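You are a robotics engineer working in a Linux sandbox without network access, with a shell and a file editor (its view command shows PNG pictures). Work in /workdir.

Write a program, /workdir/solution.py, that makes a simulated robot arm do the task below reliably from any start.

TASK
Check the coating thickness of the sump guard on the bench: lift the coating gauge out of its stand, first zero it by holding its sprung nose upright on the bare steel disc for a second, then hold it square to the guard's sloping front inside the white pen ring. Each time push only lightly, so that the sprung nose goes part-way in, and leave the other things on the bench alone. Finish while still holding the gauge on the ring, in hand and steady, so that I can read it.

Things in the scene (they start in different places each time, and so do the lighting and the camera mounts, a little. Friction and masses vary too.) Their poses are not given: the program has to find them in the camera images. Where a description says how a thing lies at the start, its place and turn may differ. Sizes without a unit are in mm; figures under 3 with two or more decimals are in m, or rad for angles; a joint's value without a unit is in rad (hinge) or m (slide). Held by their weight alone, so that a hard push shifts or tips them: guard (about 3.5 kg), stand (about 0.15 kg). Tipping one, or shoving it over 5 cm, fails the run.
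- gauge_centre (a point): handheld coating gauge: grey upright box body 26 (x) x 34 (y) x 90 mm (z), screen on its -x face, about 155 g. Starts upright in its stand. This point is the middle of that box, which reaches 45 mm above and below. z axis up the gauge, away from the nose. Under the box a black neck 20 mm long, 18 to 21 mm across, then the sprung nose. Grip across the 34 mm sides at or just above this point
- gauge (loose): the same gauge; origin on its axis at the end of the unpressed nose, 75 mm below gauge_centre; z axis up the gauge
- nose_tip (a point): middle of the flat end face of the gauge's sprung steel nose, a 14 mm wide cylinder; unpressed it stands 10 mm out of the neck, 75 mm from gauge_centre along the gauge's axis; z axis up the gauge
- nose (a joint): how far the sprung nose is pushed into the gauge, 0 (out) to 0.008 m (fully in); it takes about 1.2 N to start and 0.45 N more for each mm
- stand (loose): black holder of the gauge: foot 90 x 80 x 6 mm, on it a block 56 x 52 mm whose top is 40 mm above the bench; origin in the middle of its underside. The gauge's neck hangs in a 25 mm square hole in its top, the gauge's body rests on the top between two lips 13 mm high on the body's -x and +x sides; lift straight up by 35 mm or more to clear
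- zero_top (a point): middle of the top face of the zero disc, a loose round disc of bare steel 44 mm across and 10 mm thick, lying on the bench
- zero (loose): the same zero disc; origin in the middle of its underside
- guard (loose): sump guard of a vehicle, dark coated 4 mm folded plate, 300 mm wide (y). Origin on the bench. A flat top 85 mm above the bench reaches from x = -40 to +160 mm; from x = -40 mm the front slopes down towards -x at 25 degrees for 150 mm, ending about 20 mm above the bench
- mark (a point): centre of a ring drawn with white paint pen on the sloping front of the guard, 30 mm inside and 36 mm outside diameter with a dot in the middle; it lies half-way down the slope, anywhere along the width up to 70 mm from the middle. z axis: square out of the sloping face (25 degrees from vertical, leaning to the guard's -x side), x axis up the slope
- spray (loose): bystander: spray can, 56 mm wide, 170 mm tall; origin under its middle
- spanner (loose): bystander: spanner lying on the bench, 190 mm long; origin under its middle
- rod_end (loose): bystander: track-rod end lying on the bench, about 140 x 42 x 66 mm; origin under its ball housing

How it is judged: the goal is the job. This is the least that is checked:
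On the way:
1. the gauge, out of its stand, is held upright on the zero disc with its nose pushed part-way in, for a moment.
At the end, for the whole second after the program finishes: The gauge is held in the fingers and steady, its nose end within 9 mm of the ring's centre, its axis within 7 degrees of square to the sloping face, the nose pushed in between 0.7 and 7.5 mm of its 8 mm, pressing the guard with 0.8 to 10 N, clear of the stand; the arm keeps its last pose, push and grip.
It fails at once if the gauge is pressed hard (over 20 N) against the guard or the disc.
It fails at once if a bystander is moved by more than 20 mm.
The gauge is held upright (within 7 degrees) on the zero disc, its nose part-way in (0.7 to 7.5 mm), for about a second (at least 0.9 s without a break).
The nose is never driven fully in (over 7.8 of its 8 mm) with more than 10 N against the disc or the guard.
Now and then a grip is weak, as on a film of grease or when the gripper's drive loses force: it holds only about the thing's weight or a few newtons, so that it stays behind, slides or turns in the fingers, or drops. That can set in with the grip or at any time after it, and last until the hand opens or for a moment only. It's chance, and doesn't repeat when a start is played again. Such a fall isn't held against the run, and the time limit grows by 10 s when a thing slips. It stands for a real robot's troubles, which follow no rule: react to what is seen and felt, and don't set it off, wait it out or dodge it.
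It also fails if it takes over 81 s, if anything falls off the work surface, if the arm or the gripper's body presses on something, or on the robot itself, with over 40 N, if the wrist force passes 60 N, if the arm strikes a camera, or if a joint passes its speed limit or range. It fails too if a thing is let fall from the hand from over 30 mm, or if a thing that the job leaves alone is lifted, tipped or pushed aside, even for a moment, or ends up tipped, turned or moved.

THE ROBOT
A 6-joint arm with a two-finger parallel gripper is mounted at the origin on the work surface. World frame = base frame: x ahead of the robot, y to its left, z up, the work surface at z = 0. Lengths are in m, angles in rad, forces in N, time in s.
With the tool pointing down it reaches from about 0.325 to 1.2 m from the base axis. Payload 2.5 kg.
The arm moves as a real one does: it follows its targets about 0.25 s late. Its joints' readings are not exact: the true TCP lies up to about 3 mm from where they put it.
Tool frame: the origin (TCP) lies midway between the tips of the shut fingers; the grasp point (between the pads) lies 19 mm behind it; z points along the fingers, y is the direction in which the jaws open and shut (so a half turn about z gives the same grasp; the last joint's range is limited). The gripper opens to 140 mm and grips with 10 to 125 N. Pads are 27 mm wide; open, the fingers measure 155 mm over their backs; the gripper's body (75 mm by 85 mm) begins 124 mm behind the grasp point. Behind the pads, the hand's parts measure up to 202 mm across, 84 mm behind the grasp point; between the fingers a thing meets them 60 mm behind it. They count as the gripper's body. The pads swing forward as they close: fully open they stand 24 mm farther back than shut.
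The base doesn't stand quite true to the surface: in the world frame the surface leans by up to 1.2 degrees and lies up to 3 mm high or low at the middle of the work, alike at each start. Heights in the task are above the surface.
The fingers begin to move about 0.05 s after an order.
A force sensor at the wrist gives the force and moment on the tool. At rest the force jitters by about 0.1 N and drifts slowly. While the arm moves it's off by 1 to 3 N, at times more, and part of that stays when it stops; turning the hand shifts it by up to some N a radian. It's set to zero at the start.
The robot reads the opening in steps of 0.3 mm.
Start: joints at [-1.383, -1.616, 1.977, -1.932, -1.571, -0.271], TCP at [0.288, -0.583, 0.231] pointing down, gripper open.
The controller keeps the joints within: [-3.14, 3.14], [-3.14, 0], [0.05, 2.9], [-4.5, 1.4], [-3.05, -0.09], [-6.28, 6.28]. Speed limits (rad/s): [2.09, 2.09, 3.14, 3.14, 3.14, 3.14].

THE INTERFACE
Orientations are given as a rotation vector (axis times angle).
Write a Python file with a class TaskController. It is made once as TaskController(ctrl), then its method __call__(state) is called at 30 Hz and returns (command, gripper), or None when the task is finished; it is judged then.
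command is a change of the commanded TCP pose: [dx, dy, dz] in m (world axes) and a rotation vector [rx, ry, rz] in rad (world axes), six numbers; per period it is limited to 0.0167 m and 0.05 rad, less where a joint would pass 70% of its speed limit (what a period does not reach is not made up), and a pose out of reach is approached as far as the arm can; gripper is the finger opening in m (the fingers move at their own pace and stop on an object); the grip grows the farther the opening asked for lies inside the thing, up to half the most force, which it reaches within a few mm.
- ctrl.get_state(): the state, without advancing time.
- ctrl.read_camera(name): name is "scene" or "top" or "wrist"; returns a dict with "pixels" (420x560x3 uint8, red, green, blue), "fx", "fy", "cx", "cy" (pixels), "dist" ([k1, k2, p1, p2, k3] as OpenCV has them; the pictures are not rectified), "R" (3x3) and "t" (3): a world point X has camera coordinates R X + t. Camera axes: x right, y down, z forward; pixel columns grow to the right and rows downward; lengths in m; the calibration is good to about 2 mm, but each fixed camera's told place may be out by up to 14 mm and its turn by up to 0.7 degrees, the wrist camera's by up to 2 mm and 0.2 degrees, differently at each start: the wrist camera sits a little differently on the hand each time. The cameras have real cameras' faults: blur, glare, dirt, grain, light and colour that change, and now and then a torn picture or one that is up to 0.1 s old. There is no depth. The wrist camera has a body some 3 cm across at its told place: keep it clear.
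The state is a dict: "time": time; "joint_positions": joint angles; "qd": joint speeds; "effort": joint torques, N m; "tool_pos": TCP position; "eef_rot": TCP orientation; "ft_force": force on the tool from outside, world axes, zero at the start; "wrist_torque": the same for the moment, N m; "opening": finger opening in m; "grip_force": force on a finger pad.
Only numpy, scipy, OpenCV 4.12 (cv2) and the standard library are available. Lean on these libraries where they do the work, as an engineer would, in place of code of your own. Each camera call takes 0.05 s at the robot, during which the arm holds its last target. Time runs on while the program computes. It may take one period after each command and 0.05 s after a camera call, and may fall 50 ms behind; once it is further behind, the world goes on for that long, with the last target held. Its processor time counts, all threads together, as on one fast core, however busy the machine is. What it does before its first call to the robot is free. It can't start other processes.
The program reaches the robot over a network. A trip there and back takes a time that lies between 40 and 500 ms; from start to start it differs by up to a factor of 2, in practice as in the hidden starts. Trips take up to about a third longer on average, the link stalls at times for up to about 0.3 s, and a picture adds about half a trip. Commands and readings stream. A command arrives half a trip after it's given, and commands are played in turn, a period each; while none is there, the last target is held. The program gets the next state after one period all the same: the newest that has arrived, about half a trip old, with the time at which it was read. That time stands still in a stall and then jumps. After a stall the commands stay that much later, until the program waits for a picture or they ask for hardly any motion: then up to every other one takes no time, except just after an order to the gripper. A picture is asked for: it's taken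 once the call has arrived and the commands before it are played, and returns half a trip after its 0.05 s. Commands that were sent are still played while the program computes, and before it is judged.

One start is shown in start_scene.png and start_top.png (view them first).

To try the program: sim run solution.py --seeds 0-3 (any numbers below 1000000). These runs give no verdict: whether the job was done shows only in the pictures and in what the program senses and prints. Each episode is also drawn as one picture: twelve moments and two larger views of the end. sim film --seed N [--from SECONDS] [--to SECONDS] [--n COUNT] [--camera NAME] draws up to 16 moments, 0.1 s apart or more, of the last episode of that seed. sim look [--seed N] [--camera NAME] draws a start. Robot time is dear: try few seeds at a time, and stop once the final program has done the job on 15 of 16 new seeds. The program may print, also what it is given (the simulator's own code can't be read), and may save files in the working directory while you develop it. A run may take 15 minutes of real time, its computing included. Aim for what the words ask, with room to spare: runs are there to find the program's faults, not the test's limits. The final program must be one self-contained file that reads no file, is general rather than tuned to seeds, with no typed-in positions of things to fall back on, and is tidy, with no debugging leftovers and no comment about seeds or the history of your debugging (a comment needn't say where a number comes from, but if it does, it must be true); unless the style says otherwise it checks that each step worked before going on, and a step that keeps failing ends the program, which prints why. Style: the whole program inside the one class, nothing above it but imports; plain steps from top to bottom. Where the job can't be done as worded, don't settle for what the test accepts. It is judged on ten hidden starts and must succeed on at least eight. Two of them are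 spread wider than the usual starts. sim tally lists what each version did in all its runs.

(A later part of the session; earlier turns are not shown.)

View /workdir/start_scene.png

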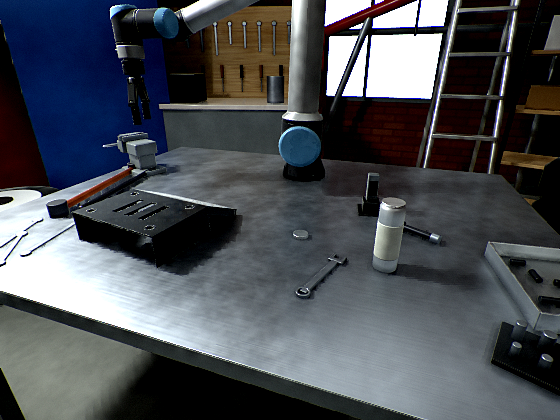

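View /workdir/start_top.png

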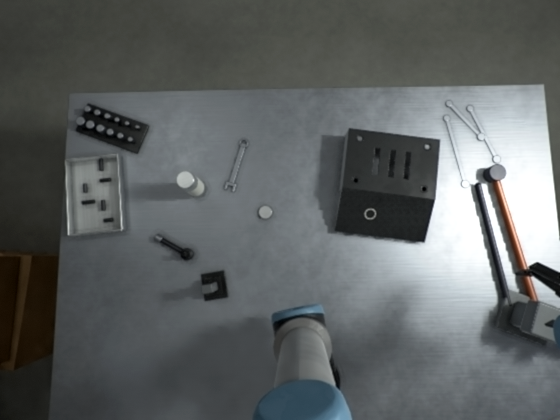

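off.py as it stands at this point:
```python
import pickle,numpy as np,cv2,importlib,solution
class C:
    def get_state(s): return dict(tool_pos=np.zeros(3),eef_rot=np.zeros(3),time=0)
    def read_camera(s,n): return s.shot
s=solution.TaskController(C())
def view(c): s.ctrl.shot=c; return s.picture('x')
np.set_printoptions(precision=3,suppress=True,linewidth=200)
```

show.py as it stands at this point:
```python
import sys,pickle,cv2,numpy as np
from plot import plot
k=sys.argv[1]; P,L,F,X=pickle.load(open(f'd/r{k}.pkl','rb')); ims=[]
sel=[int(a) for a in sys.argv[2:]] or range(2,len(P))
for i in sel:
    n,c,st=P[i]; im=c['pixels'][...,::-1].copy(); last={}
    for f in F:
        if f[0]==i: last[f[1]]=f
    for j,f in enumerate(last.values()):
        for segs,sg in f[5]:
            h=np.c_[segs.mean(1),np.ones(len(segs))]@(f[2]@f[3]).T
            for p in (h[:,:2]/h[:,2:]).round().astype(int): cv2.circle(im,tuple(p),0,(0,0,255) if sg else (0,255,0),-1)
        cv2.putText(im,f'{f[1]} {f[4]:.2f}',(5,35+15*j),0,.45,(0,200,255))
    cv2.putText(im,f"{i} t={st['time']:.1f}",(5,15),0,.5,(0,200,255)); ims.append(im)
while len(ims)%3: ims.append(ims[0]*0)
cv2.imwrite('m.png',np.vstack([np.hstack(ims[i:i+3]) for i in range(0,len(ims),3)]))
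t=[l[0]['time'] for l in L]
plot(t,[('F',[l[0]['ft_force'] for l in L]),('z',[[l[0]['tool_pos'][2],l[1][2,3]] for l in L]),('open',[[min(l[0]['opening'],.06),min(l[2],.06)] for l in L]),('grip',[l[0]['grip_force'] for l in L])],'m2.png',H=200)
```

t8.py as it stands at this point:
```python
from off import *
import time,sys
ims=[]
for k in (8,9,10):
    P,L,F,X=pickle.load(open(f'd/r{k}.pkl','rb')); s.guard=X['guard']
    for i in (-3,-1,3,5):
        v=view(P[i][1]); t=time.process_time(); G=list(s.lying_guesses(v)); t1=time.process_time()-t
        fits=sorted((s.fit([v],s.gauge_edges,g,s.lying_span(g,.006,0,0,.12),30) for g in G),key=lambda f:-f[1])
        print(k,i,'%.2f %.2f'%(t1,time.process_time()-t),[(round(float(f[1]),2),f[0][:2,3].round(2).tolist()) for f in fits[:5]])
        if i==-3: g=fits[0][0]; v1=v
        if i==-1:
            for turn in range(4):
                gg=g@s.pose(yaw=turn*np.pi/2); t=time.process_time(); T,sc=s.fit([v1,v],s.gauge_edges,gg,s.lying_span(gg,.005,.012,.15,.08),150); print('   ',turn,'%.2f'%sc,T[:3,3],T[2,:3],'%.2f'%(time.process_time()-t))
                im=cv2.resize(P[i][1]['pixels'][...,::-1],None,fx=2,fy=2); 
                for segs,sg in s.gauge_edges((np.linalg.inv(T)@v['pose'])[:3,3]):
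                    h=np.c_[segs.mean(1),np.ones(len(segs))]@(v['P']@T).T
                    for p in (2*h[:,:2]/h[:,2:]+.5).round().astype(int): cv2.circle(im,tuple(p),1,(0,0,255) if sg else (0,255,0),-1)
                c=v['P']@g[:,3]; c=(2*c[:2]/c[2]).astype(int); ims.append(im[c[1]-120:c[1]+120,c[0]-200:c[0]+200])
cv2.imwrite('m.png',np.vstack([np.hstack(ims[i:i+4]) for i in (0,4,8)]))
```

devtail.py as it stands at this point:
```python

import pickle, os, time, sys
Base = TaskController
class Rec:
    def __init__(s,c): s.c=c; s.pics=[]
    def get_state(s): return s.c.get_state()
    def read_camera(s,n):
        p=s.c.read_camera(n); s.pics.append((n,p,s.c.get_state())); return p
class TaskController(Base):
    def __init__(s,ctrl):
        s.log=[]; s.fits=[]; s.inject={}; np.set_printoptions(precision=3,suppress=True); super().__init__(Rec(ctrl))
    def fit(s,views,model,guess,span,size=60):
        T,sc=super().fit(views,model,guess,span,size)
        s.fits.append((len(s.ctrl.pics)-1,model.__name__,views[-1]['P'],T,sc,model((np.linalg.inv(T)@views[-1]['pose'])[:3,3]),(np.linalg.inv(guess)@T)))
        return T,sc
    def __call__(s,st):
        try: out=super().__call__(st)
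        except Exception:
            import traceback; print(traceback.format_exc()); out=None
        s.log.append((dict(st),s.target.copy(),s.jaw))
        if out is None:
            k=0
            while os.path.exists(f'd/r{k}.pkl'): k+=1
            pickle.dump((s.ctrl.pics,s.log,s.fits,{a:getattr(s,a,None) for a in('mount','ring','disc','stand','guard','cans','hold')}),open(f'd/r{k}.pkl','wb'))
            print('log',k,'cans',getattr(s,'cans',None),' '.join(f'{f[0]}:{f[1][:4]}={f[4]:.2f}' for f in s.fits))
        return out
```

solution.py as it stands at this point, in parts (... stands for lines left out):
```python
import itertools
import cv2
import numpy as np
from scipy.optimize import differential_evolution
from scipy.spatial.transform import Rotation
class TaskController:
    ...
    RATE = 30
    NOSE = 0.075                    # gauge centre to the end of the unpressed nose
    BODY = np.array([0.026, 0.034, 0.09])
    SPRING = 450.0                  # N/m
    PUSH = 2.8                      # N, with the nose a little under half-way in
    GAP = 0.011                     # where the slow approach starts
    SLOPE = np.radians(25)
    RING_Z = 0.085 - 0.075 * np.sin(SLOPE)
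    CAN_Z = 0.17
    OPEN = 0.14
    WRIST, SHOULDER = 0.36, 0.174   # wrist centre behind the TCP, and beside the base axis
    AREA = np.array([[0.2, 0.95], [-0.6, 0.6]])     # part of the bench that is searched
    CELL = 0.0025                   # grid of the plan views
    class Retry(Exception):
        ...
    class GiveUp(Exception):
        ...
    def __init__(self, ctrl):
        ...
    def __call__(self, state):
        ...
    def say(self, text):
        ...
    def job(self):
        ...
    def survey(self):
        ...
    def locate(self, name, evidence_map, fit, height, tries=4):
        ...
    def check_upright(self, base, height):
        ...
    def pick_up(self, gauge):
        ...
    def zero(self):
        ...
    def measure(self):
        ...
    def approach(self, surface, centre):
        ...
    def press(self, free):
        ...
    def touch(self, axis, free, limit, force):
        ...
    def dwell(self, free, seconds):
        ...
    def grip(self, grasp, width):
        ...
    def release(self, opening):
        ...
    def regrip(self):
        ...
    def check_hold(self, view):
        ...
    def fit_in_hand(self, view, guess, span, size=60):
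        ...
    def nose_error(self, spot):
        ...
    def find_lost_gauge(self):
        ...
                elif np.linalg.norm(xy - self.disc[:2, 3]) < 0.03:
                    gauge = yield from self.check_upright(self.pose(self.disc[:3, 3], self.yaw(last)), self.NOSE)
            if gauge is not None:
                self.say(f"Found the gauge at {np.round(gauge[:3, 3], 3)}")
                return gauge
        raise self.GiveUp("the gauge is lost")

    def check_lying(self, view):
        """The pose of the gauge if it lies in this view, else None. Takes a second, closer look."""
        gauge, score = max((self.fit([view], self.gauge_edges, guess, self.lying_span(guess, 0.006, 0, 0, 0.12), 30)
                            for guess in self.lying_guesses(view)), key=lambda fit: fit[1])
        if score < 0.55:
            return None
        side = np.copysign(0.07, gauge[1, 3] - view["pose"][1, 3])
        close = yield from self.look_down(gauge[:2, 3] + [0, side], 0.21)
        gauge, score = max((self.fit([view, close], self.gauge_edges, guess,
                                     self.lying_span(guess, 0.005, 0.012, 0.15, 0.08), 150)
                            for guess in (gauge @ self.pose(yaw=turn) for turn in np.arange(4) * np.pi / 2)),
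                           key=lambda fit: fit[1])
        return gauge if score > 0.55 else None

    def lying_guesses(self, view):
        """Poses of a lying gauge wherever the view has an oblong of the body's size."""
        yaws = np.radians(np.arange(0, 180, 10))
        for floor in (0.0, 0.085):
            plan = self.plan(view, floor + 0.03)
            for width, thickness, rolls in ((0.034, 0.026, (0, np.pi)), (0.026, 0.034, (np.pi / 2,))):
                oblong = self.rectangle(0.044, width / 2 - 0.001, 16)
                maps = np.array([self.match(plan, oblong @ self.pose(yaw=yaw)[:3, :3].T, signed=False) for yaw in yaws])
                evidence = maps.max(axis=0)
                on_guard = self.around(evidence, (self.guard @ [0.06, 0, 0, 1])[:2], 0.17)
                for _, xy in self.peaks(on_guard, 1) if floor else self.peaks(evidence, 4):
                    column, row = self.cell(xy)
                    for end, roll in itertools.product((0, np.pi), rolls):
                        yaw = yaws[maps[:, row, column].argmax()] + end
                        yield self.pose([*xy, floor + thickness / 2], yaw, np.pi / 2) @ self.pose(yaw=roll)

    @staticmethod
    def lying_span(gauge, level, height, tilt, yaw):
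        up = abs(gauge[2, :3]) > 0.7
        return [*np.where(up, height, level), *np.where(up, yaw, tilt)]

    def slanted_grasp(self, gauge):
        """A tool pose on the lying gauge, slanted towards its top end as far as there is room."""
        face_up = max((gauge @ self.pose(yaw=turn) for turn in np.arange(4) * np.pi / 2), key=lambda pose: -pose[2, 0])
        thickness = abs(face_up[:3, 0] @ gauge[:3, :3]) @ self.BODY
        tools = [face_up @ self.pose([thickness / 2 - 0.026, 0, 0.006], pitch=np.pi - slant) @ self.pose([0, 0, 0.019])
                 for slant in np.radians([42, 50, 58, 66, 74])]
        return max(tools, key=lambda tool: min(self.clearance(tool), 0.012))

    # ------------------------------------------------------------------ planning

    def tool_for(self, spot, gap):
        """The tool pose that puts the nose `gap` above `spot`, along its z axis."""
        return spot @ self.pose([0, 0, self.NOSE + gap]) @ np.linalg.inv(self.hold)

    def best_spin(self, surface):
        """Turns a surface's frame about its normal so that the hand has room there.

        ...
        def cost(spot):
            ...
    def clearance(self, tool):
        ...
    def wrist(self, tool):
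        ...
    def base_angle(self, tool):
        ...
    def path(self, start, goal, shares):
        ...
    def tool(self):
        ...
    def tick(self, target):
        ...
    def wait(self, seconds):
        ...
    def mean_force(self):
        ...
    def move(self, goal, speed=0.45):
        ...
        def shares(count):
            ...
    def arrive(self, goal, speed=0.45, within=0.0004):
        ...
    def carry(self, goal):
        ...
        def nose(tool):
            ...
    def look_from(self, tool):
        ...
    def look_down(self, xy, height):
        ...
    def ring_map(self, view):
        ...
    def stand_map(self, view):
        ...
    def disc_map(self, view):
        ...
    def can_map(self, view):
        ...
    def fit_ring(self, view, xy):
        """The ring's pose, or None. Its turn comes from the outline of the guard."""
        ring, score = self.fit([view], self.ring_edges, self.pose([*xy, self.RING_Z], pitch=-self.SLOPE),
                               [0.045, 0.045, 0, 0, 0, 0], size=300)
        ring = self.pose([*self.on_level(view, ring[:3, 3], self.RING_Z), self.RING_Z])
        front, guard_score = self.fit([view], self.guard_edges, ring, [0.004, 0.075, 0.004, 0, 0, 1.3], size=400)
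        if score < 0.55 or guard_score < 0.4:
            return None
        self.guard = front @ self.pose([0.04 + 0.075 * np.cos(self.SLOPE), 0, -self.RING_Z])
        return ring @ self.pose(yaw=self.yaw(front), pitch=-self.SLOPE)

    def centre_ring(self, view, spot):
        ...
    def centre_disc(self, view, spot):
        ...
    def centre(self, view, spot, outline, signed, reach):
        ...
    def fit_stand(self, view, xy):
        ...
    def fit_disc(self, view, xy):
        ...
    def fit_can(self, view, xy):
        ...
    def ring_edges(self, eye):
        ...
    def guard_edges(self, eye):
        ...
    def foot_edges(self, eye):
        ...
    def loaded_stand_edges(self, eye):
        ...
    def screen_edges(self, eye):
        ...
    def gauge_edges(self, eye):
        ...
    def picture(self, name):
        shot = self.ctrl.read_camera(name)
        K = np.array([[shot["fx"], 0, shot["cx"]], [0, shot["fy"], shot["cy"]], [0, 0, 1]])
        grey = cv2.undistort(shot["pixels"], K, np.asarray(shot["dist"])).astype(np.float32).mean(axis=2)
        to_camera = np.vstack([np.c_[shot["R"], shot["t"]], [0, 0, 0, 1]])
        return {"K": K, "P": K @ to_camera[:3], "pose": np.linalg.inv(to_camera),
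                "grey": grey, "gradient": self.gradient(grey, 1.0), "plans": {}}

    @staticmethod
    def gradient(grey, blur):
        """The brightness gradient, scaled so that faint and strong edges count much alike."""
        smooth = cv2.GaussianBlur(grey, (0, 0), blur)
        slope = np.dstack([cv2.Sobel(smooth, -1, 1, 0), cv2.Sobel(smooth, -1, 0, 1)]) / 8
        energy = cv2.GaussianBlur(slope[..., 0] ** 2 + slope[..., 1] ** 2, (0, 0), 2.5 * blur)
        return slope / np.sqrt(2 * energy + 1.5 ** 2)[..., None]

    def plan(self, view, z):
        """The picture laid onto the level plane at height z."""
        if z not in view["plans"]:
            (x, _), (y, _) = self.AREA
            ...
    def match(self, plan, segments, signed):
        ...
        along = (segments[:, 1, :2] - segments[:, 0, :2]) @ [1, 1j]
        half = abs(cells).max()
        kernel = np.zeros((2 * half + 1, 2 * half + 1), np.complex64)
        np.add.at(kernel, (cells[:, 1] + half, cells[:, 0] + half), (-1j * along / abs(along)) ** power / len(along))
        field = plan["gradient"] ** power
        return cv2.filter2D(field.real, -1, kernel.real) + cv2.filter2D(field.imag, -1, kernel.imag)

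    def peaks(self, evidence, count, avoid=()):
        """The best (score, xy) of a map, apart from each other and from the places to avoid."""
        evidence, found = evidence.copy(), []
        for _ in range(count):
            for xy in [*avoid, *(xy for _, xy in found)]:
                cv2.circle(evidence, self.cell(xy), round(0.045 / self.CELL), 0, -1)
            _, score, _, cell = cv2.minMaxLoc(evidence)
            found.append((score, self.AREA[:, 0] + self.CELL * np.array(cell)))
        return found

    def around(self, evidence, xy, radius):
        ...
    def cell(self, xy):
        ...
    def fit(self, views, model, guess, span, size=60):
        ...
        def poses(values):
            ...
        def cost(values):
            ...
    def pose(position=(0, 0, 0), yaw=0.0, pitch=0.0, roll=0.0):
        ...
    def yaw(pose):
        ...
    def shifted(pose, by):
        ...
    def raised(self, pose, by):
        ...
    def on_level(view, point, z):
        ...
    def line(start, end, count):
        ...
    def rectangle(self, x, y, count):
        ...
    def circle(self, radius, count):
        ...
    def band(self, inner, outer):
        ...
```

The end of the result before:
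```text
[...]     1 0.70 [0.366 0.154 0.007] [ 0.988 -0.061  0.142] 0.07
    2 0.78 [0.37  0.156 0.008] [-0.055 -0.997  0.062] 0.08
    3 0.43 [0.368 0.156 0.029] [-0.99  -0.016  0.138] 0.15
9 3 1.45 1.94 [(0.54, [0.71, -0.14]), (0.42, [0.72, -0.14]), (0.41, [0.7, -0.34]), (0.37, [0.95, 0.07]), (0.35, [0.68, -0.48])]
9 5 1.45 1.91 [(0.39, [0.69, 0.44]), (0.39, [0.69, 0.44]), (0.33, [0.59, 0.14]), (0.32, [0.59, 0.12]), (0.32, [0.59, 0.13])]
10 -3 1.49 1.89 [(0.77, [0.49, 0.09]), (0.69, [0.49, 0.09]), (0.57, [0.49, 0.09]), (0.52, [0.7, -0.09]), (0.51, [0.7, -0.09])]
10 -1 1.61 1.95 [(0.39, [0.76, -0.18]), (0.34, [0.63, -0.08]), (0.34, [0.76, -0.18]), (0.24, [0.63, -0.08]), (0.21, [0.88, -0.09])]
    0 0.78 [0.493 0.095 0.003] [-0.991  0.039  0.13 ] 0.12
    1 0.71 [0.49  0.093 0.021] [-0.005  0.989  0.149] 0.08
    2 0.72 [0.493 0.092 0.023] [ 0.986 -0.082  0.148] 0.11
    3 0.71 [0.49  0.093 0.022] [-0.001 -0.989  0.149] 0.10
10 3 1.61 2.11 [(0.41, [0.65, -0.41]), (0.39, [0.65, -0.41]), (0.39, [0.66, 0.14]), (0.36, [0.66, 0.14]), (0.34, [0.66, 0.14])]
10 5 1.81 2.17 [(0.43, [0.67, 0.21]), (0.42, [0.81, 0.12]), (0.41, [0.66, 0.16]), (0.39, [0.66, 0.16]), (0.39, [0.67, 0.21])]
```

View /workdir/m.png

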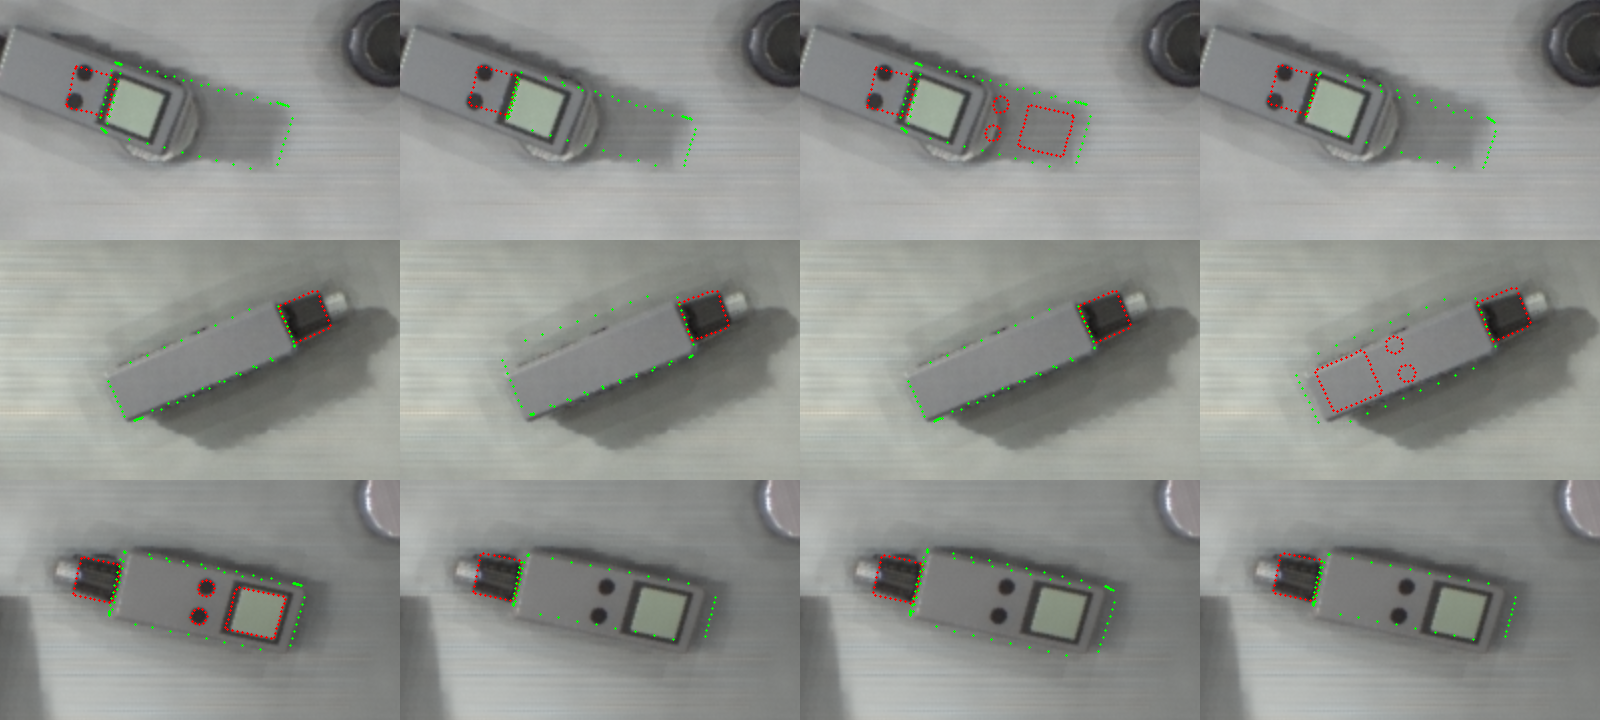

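```bash
cd /workdir; cat > ed.py <<'E'
class Ed:
    def __init__(e): e.s=open('solution.py').read()
    def rep(e,a,b):
        assert e.s.count(a)==1,(e.s.count(a),a); e.s=e.s.replace(a,b)
    def between(e,a,b,new):
        i=e.s.index(a); j=e.s.index(b,i); e.s=e.s[:i]+new+e.s[j:]
    def save(e): open('solution.py','w').write(e.s)
E
python3 - <<'E'
from ed import Ed
e=Ed()
e.between("    def check_lying","    @staticmethod\n    def lying_span",'''    def check_lying(self, view):
        """The pose of the gauge if it lies in this view, else None. Takes a second, closer look."""
        gauge, score = self.fit_lying([view], self.lying_guesses(view), 0.005, 0, 0)
        if score < 0.55:
            return None
        side = np.copysign(0.12, gauge[1, 3] - view["pose"][1, 3])
        close = yield from self.look_down(gauge[:2, 3] + [0, side], 0.21)
        guesses = self.rolled(gauge)
        flat, flat_score = self.fit_lying([view, close], guesses, 0.005, 0.005, 0)
        propped, score = self.fit_lying([view, close], [self.raised(guess, 0.006) for guess in guesses], 0.005, 0.008, 0.25)
        if max(score, flat_score) < 0.6:
            return None
        return propped if score > flat_score + 0.05 else flat

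    def lying_guesses(self, view):
        """Poses of a lying gauge whose neck is one of the view's small dark patches."""
        evidence = self.match(self.plan(view, 0.02), self.circle(0.011, 32), signed=True)
        outline = [(self.rectangle(0.01, 0.01, 6), True), (self.rectangle(0.045, 0.014, 10) + [0.055, 0, 0.01], False)]
        fits = [self.fit([view], lambda eye: outline, self.support(view, np.r_[xy, 0.02]), [0.004, 0.004, 0, 0, 0, np.pi], 80)
                for _, xy in self.peaks(evidence, 10, apart=0.02)]
        return [gauge for neck, _ in sorted(fits, key=lambda fit: -fit[1])[:4]
                for gauge in self.rolled(neck @ self.pose([0.055, 0, -0.005], pitch=np.pi / 2))]

    def support(self, view, point):
        """A frame on the ray through `point`, 20 mm over the guard or the bench and level with it."""
        top = self.guard @ self.pose([0.06, 0, 0.085])
        front = self.guard @ self.pose([-0.04, 0, 0.085], pitch=-self.SLOPE) @ self.pose([-0.075, 0, 0])
        for face, half_length in ((top, 0.1), (front, 0.075)):
            local = self.on_plane(view, point, face @ self.pose([0, 0, 0.02]))
            if abs(local[0]) < half_length and abs(local[1]) < 0.15:
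                return face @ self.pose([*local, 0.02])
        return self.pose(point)

    def rolled(self, gauge):
        return [gauge @ self.pose(yaw=turn) for turn in np.arange(4) * np.pi / 2]

    def fit_lying(self, views, guesses, level, height, tilt):
        """The best fit from several guesses. One that explains the screen too is preferred."""
        fits = []
        for guess in guesses:
            up = abs(guess[2, :3]) > 0.7
            span = [*np.where(up, height, level), *np.where(up, 0.08, tilt)]
            gauge, score = self.fit(views, self.gauge_edges, guess, span, size=120 if tilt else 40)
            fits.append((gauge, score + 0.05 * (gauge[2, 0] < -0.7)))
        return max(fits, key=lambda fit: fit[1])

''')
e.between("    @staticmethod\n    def lying_span","    def slanted_grasp","")
e.rep("max((gauge @ self.pose(yaw=turn) for turn in np.arange(4) * np.pi / 2), key=lambda pose: -pose[2, 0])","min(self.rolled(gauge), key=lambda pose: pose[2, 0])")
e.rep("min(self.clearance(tool), 0.012))","min(self.clearance(tool), 0.012) - 0.1 * max(0, tool[2, 2] + 0.62))")
e.rep("def peaks(self, evidence, count, avoid=()):","def peaks(self, evidence, count, avoid=(), apart=0.045):")
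e.rep("round(0.045 / self.CELL), 0, -1)","round(apart / self.CELL), 0, -1)")
e.between("    @staticmethod\n    def on_level","    @staticmethod\n    def line",'''    @staticmethod
    def on_plane(view, point, plane):
        """Where the camera's ray through a point meets a frame's xy plane, in that frame."""
        eye, point = (np.array([view["pose"][:3, 3], point]) - plane[:3, 3]) @ plane[:3, :3]
        return (eye + (point - eye) * eye[2] / (eye[2] - point[2]))[:2]

''')
e.rep("self.on_level(view, ring[:3, 3], self.RING_Z)","self.on_plane(view, ring[:3, 3], self.pose([0, 0, self.RING_Z]))")
e.save()
E
cat > t8.py <<'E'
from off import *
import time,sys
ims=[]
for k in (8,9,10):
    P,L,F,X=pickle.load(open(f'd/r{k}.pkl','rb')); s.guard=X['guard']
    for i in (-3,-1,3,4,5,6):
        v=view(P[i][1]); t=time.process_time(); G=s.lying_guesses(v); t1=time.process_time()-t
        T,sc=s.fit_lying([v],G,.005,0,0)
        print(k,i,'%.2f %.2f'%(t1,time.process_time()-t),'%.2f'%sc,T[:3,3],T[2,:3])
        if i==-3: g=T; v1=v
        if i==-1:
            for gs,h,tl in((s.rolled(g),.005,0),([s.raised(x,.006) for x in s.rolled(g)],.008,.25)):
                t=time.process_time(); T,sc=s.fit_lying([v1,v],gs,.005,h,tl); print('   ','%.2f'%sc,T[:3,3],T[2,:3],'%.2f'%(time.process_time()-t))
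                im=cv2.resize(P[i][1]['pixels'][...,::-1],None,fx=2,fy=2); 
                for segs,sg in s.gauge_edges((np.linalg.inv(T)@v['pose'])[:3,3]):
                    h=np.c_[segs.mean(1),np.ones(len(segs))]@(v['P']@T).T
                    for p in (2*h[:,:2]/h[:,2:]+.5).round().astype(int): cv2.circle(im,tuple(p),1,(0,0,255) if sg else (0,255,0),-1)
                c=v['P']@g[:,3]; c=(2*c[:2]/c[2]).astype(int); ims.append(im[c[1]-120:c[1]+120,c[0]-200:c[0]+200])
cv2.imwrite('m.png',np.vstack([np.hstack(ims[i:i+2]) for i in (0,2,4)]))
E
OMP_NUM_THREADS=1 python3 t8.py
```

View /workdir/m.png

```text
8 -3 0.36 0.60 0.76 [0.525 0.265 0.015] [-1.  0.  0.]
8 -1 0.36 0.61 0.77 [0.525 0.264 0.015] [-1.  0.  0.]
    0.79 [0.525 0.265 0.01 ] [-1.  0.  0.] 0.09
    0.83 [0.525 0.267 0.013] [-0.986  0.024  0.168] 0.38
8 3 0.35 0.60 0.58 [ 0.577 -0.016  0.015] [-0.  1.  0.]
8 4 0.30 0.58 0.57 [0.506 0.444 0.015] [-0.  1.  0.]
8 5 0.33 0.58 0.57 [0.713 0.259 0.015] [1. 0. 0.]
8 6 0.32 0.60 0.56 [0.592 0.304 0.015] [-0.  1.  0.]
9 -3 0.31 0.55 0.75 [0.369 0.157 0.015] [ 0. -1.  0.]
9 -1 0.32 0.56 0.70 [0.368 0.157 0.015] [ 0. -1.  0.]
    0.74 [0.37  0.156 0.01 ] [-0.  1.  0.] 0.10
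    0.77 [0.37  0.157 0.013] [-0.059 -0.996  0.061] 0.36
9 3 0.32 0.59 0.49 [ 0.672 -0.233  0.104] [-0.  1.  0.]
9 4 0.35 0.57 0.55 [0.641 0.375 0.015] [1. 0. 0.]
9 5 0.29 0.53 0.58 [0.645 0.293 0.015] [ 0. -1.  0.]
9 6 0.33 0.63 0.50 [0.731 0.22  0.015] [ 0. -1.  0.]
10 -3 0.32 0.56 0.81 [0.493 0.09  0.015] [-1.  0.  0.]
10 -1 0.37 0.65 0.75 [0.492 0.09  0.015] [-1.  0.  0.]
    0.79 [0.493 0.092 0.01 ] [-1.  0.  0.] 0.11
    0.78 [0.493 0.091 0.013] [-1.    -0.004 -0.026] 0.35
10 3 0.35 0.60 0.50 [0.757 0.165 0.015] [1. 0. 0.]
10 4 0.30 0.53 0.56 [0.641 0.253 0.015] [-0.  1.  0.]
10 5 0.32 0.55 0.53 [0.773 0.581 0.015] [-0.  1.  0.]
10 6 0.31 0.59 0.50 [0.778 0.159 0.015] [1. 0. 0.]
```

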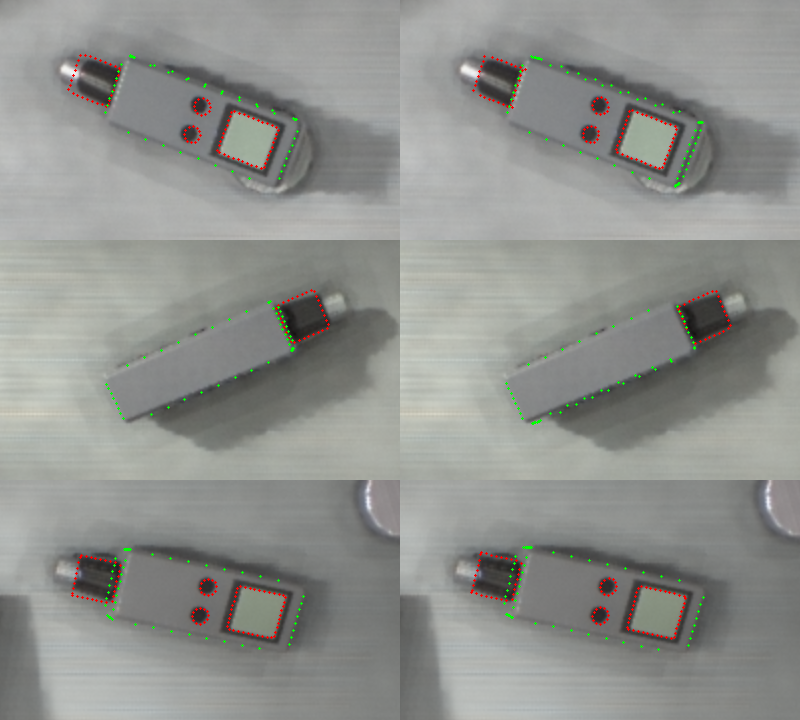

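```bash
cd /workdir; python3 - <<'E'
from ed import Ed
e=Ed()
e.between("    def check_lying","    def lying_guesses",'''    def check_lying(self, view):
        """The pose of the gauge if it lies in this view, else None. Looks again from both sides."""
        gauge, score = self.fit_lying([view], self.lying_guesses(view), 0.005, 0, 0)
        if score < 0.6:
            return None
        over = self.pose([*gauge[:2, 3], 0.21 + gauge[2, 3]], yaw=np.arctan2(gauge[1, 2], gauge[0, 2]))
        views = []
        for side in (-0.1, 0.06):
            views.append((yield from self.look_from(over @ self.pose([0.05, side, 0], pitch=np.pi))))
        guesses = self.rolled(gauge)
        flat, flat_score = self.fit_lying(views, guesses, 0.008, 0.008, 0)
        propped, score = self.fit_lying(views, self.rolled(self.raised(flat, 0.002)), 0.004, 0.008, 0.25)
        if max(score, flat_score) < 0.6:
            return None
        return propped if score > flat_score + 0.03 else flat

''')
e.rep('''        guesses = self.rolled(gauge)
        flat, flat_score = self.fit_lying(views, guesses,''','''        flat, flat_score = self.fit_lying(views, self.rolled(gauge),''')
e.save()
E
cat > plans.py <<'E'
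PLANS={(0.383,-0.262):('carry',1,1.0,.4,.04),(0.536,-0.202):('carry',2,1.3,.4,.04),(0.539,-0.149):('carry',2,2.7,.4,.04),
(0.551,-0.215):('carry',1,1.0,.067,.036),(0.455,-0.167):('carry',2,2.0,.067,.036)}
E
sed -i "s/'cans',getattr(s,'cans',None),//" devtail.py
cat solution.py devtail.py plans.py inj.py > dev.py; sim run dev.py --seeds 11,38,17,26
```

```text
seed 11: ran (53.93 s, 1.82 s of it while the program computed)
  peaks (forces smoothed over 0.04 s; joint_speed as a share of its limit): {'wrist_N': 6.13, 'joint_speed': 0.56}
  printed:
      3.5 s  Found the ring at [ 0.383 -0.262  0.053]
      6.6 s  Found the disc at [0.54  0.298 0.01 ]
      8.2 s  Found the spray can at [0.65  0.378 0.17 ]
     10.9 s  Found the stand at [0.442 0.093 0.   ]
     16.9 s  Holding the gauge
    inject ('carry', 1, 1.0, 0.4, 0.04)
     18.9 s  Trying again: the gauge has left the fingers
     24.4 s  Found the gauge at [0.528 0.261 0.018]
     32.1 s  Holding the gauge
     43.3 s  Zeroed on the disc
     52.4 s  On the ring: 0.2 mm off centre, pressing with 2.8 N
    log 12 3:ring=0.98 3:guar=0.77 6:foot=0.99 6:load=0.87 6:load=0.46 7:gaug=0.67 7:scre=0.91 8:gaug=0.78 9:gaug=0.84 10:<lam=0.69 10:<lam=0.61 10:<lam=0.51 10:<lam=0.41 10:<lam=0.48 10:<lam=0.54 10:<lam=0.54 10:<lam=0.49 10:<lam=0.49 10:<lam=0.40 10:gaug=0.71 10:gaug=0.63 10:gaug=0.67 10:gaug=0.63 10:gaug=0.41 10:gaug=0.51 10:gaug=0.63 10:gaug=0.51 10:gaug=0.32 10:gaug=0.52 10:gaug=0.51 10:gaug=0.36 10:gaug=0.27 10:gaug=0.50 10:gaug=0.52 10:gaug=0.51 12:gaug=0.63 12:gaug=0.55 12:gaug=0.65 12:gaug=0.55 12:gaug=0.74 12:gaug=0.59 12:gaug=0.69 12:gaug=0.57 13:gaug=0.51 14:gaug=0.66 15:gaug=0.57 16:gaug=0.57 16:<lam=0.94 17:gaug=0.58 18:gaug=0.66 19:gaug=0.60 19:<lam=1.00 20:gaug=0.58 20:<lam=1.01
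seed 38: stopped at 81.00 s: out of time (81.0 s, 1.97 s of it while the program computed)
  peaks (forces smoothed over 0.04 s; joint_speed as a share of its limit): {'wrist_N': 8.15, 'joint_speed': 0.59}
  printed:
      3.6 s  Found the ring at [ 0.536 -0.202  0.053]
      6.5 s  Found the disc at [0.335 0.293 0.01 ]
      8.6 s  Found the spray can at [0.635 0.375 0.17 ]
     11.2 s  Found the stand at [0.506 0.192 0.   ]
     15.9 s  No firm grip: opening again
     18.4 s  Holding the gauge
     28.6 s  Zeroed on the disc
    inject ('carry', 2, 1.3, 0.4, 0.04)
     30.7 s  Trying again: the gauge has left the fingers
     36.2 s  Found the gauge at [0.377 0.16  0.016]
     43.1 s  No firm grip: opening again
     45.5 s  Holding the gauge
     53.8 s  The gauge has slipped by 25 mm
     56.5 s  Trying again: the gauge is not square in the ring
     68.1 s  Trying again: the nose met nothing
     78.0 s  Renewing the grip on the disc
seed 17: ran (49.63 s, 1.45 s of it while the program computed)
  peaks (forces smoothed over 0.04 s; joint_speed as a share of its limit): {'wrist_N': 3.18, 'joint_speed': 0.59}
  printed:
      4.1 s  Found the ring at [ 0.551 -0.214  0.053]
      7.6 s  Found the disc at [0.332 0.302 0.01 ]
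     10.0 s  Found the spray can at [0.65  0.365 0.17 ]
     12.6 s  Found the stand at [0.508 0.23  0.   ]
     19.6 s  Holding the gauge
    inject ('carry', 1, 1.0, 0.067, 0.036)
     22.3 s  The gauge has slipped by 18 mm
     28.1 s  Renewing the grip on the disc
     37.0 s  Zeroed on the disc
     48.0 s  On the ring: 0.1 mm off centre, pressing with 3.0 N
    log 11 3:ring=1.02 3:guar=0.89 6:foot=0.97 6:load=0.84 6:load=0.53 7:gaug=0.78 7:scre=0.87 8:gaug=0.70 9:gaug=0.80 10:gaug=0.27 10:gaug=0.75 11:gaug=0.75 11:<lam=1.04 12:gaug=0.75 13:gaug=0.74 14:gaug=0.74 15:gaug=0.73 15:<lam=1.06 16:gaug=0.73 16:<lam=1.07
seed 26: stopped at 23.17 s: the force at the wrist passed 60 N (23.17 s, 1.22 s of it while the program computed)
  peaks (forces smoothed over 0.04 s; joint_speed as a share of its limit): {'wrist_N': 60.45, 'joint_speed': 0.58}
  printed:
      4.3 s  Found the ring at [ 0.455 -0.167  0.053]
      6.9 s  Found the disc at [0.508 0.172 0.01 ]
      9.3 s  Found the spray can at [0.698 0.415 0.17 ]
     11.8 s  Found the stand at [0.627 0.301 0.   ]
     17.6 s  No firm grip: opening again
     20.4 s  The grip is weak: gripping again
seed 11 drawn, picture: /workdir/pics/film_22_11.png
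seed 17 drawn, picture: /workdir/pics/film_22_17.png
seed 26 drawn, picture: /workdir/pics/film_22_26.png
seed 38 drawn, picture: /workdir/pics/film_22_38.png
4 run
```

```bash
cd /workdir; sim film --seed 26 --from 16.5 --to 23.1 --n 12 --camera wrist; sim film --seed 38 --from 41 --to 81 --n 16 --camera wrist; sim film --seed 38 --from 41 --to 81 --n 16 --camera scene; python3 show.py 12 10 11 12 13 14 16 17 19 20
```

View /workdir/m.png

```text
picture: /workdir/pics/part_0_26.png
picture: /workdir/pics/part_1_38.png
picture: /workdir/pics/part_2_38.png
```

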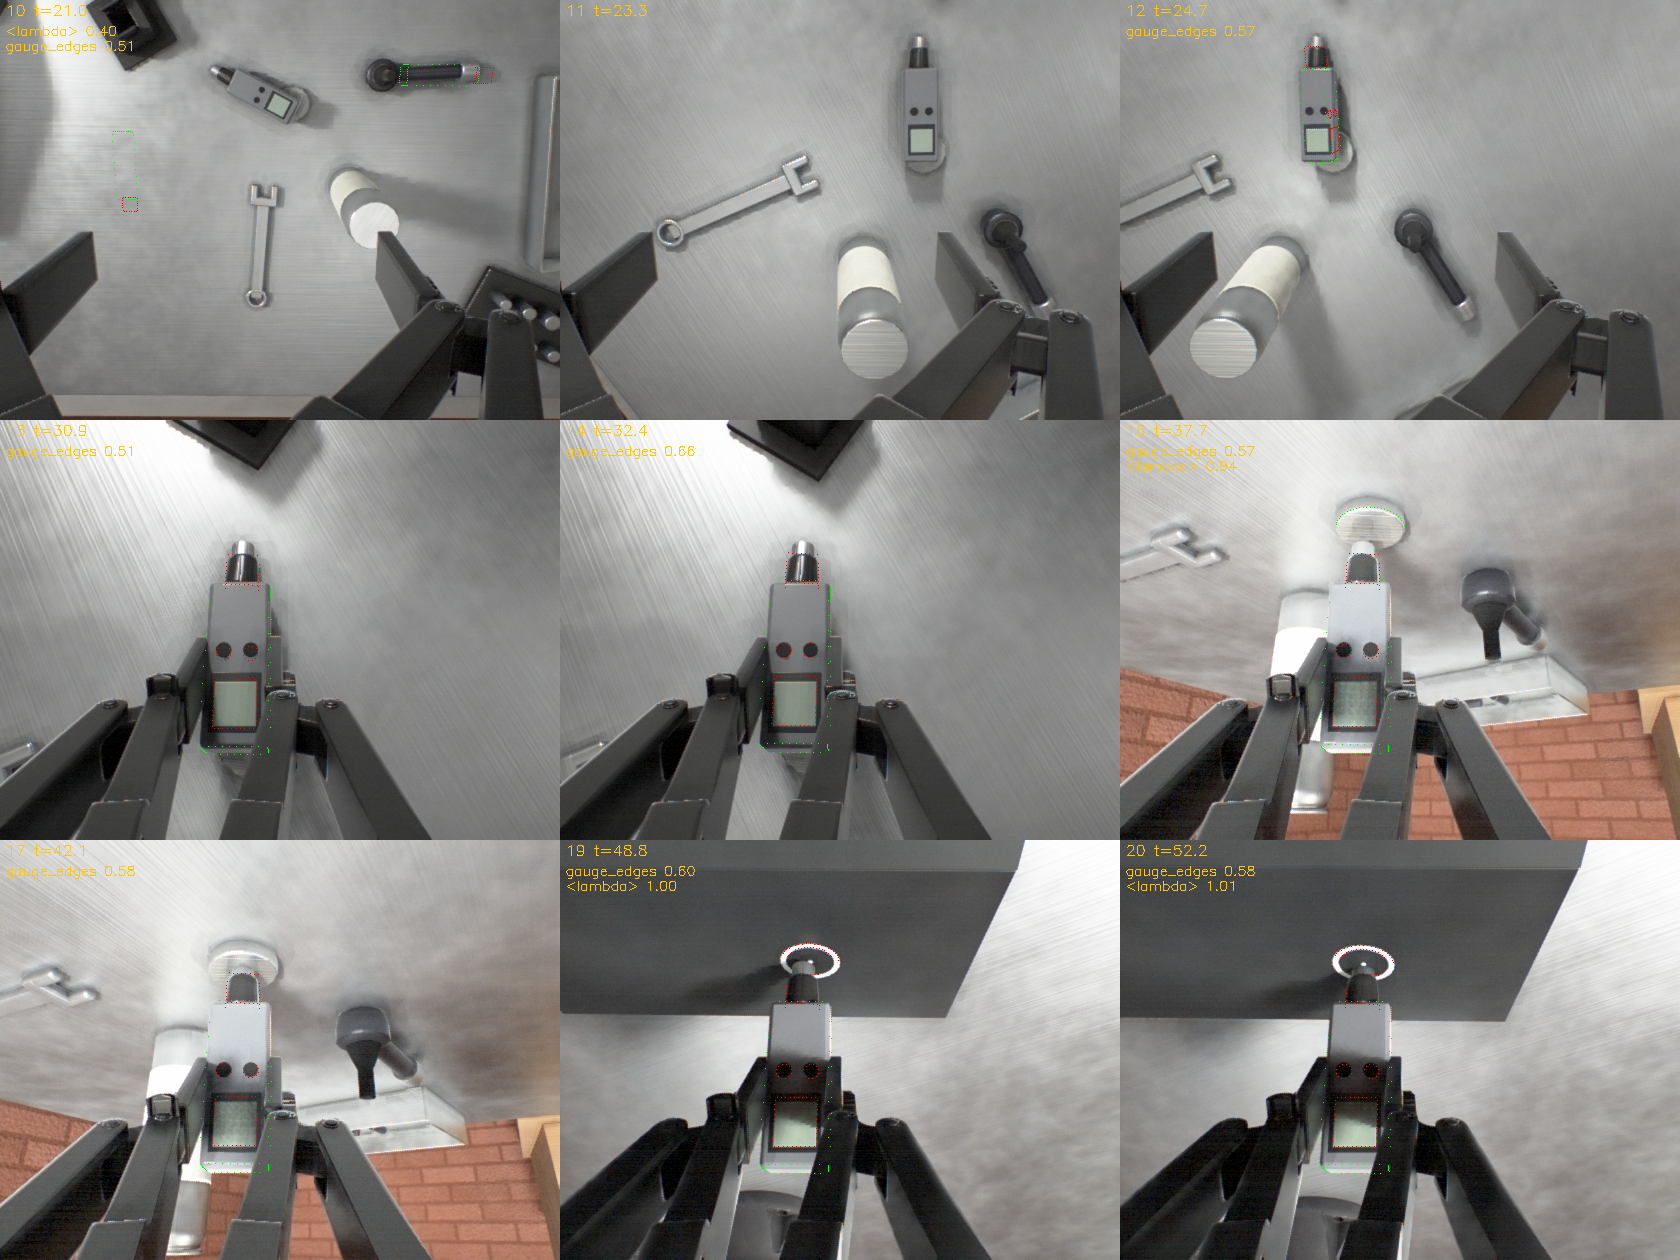

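View /workdir/pics/part_0_26.png

View /workdir/pics/part_1_38.png

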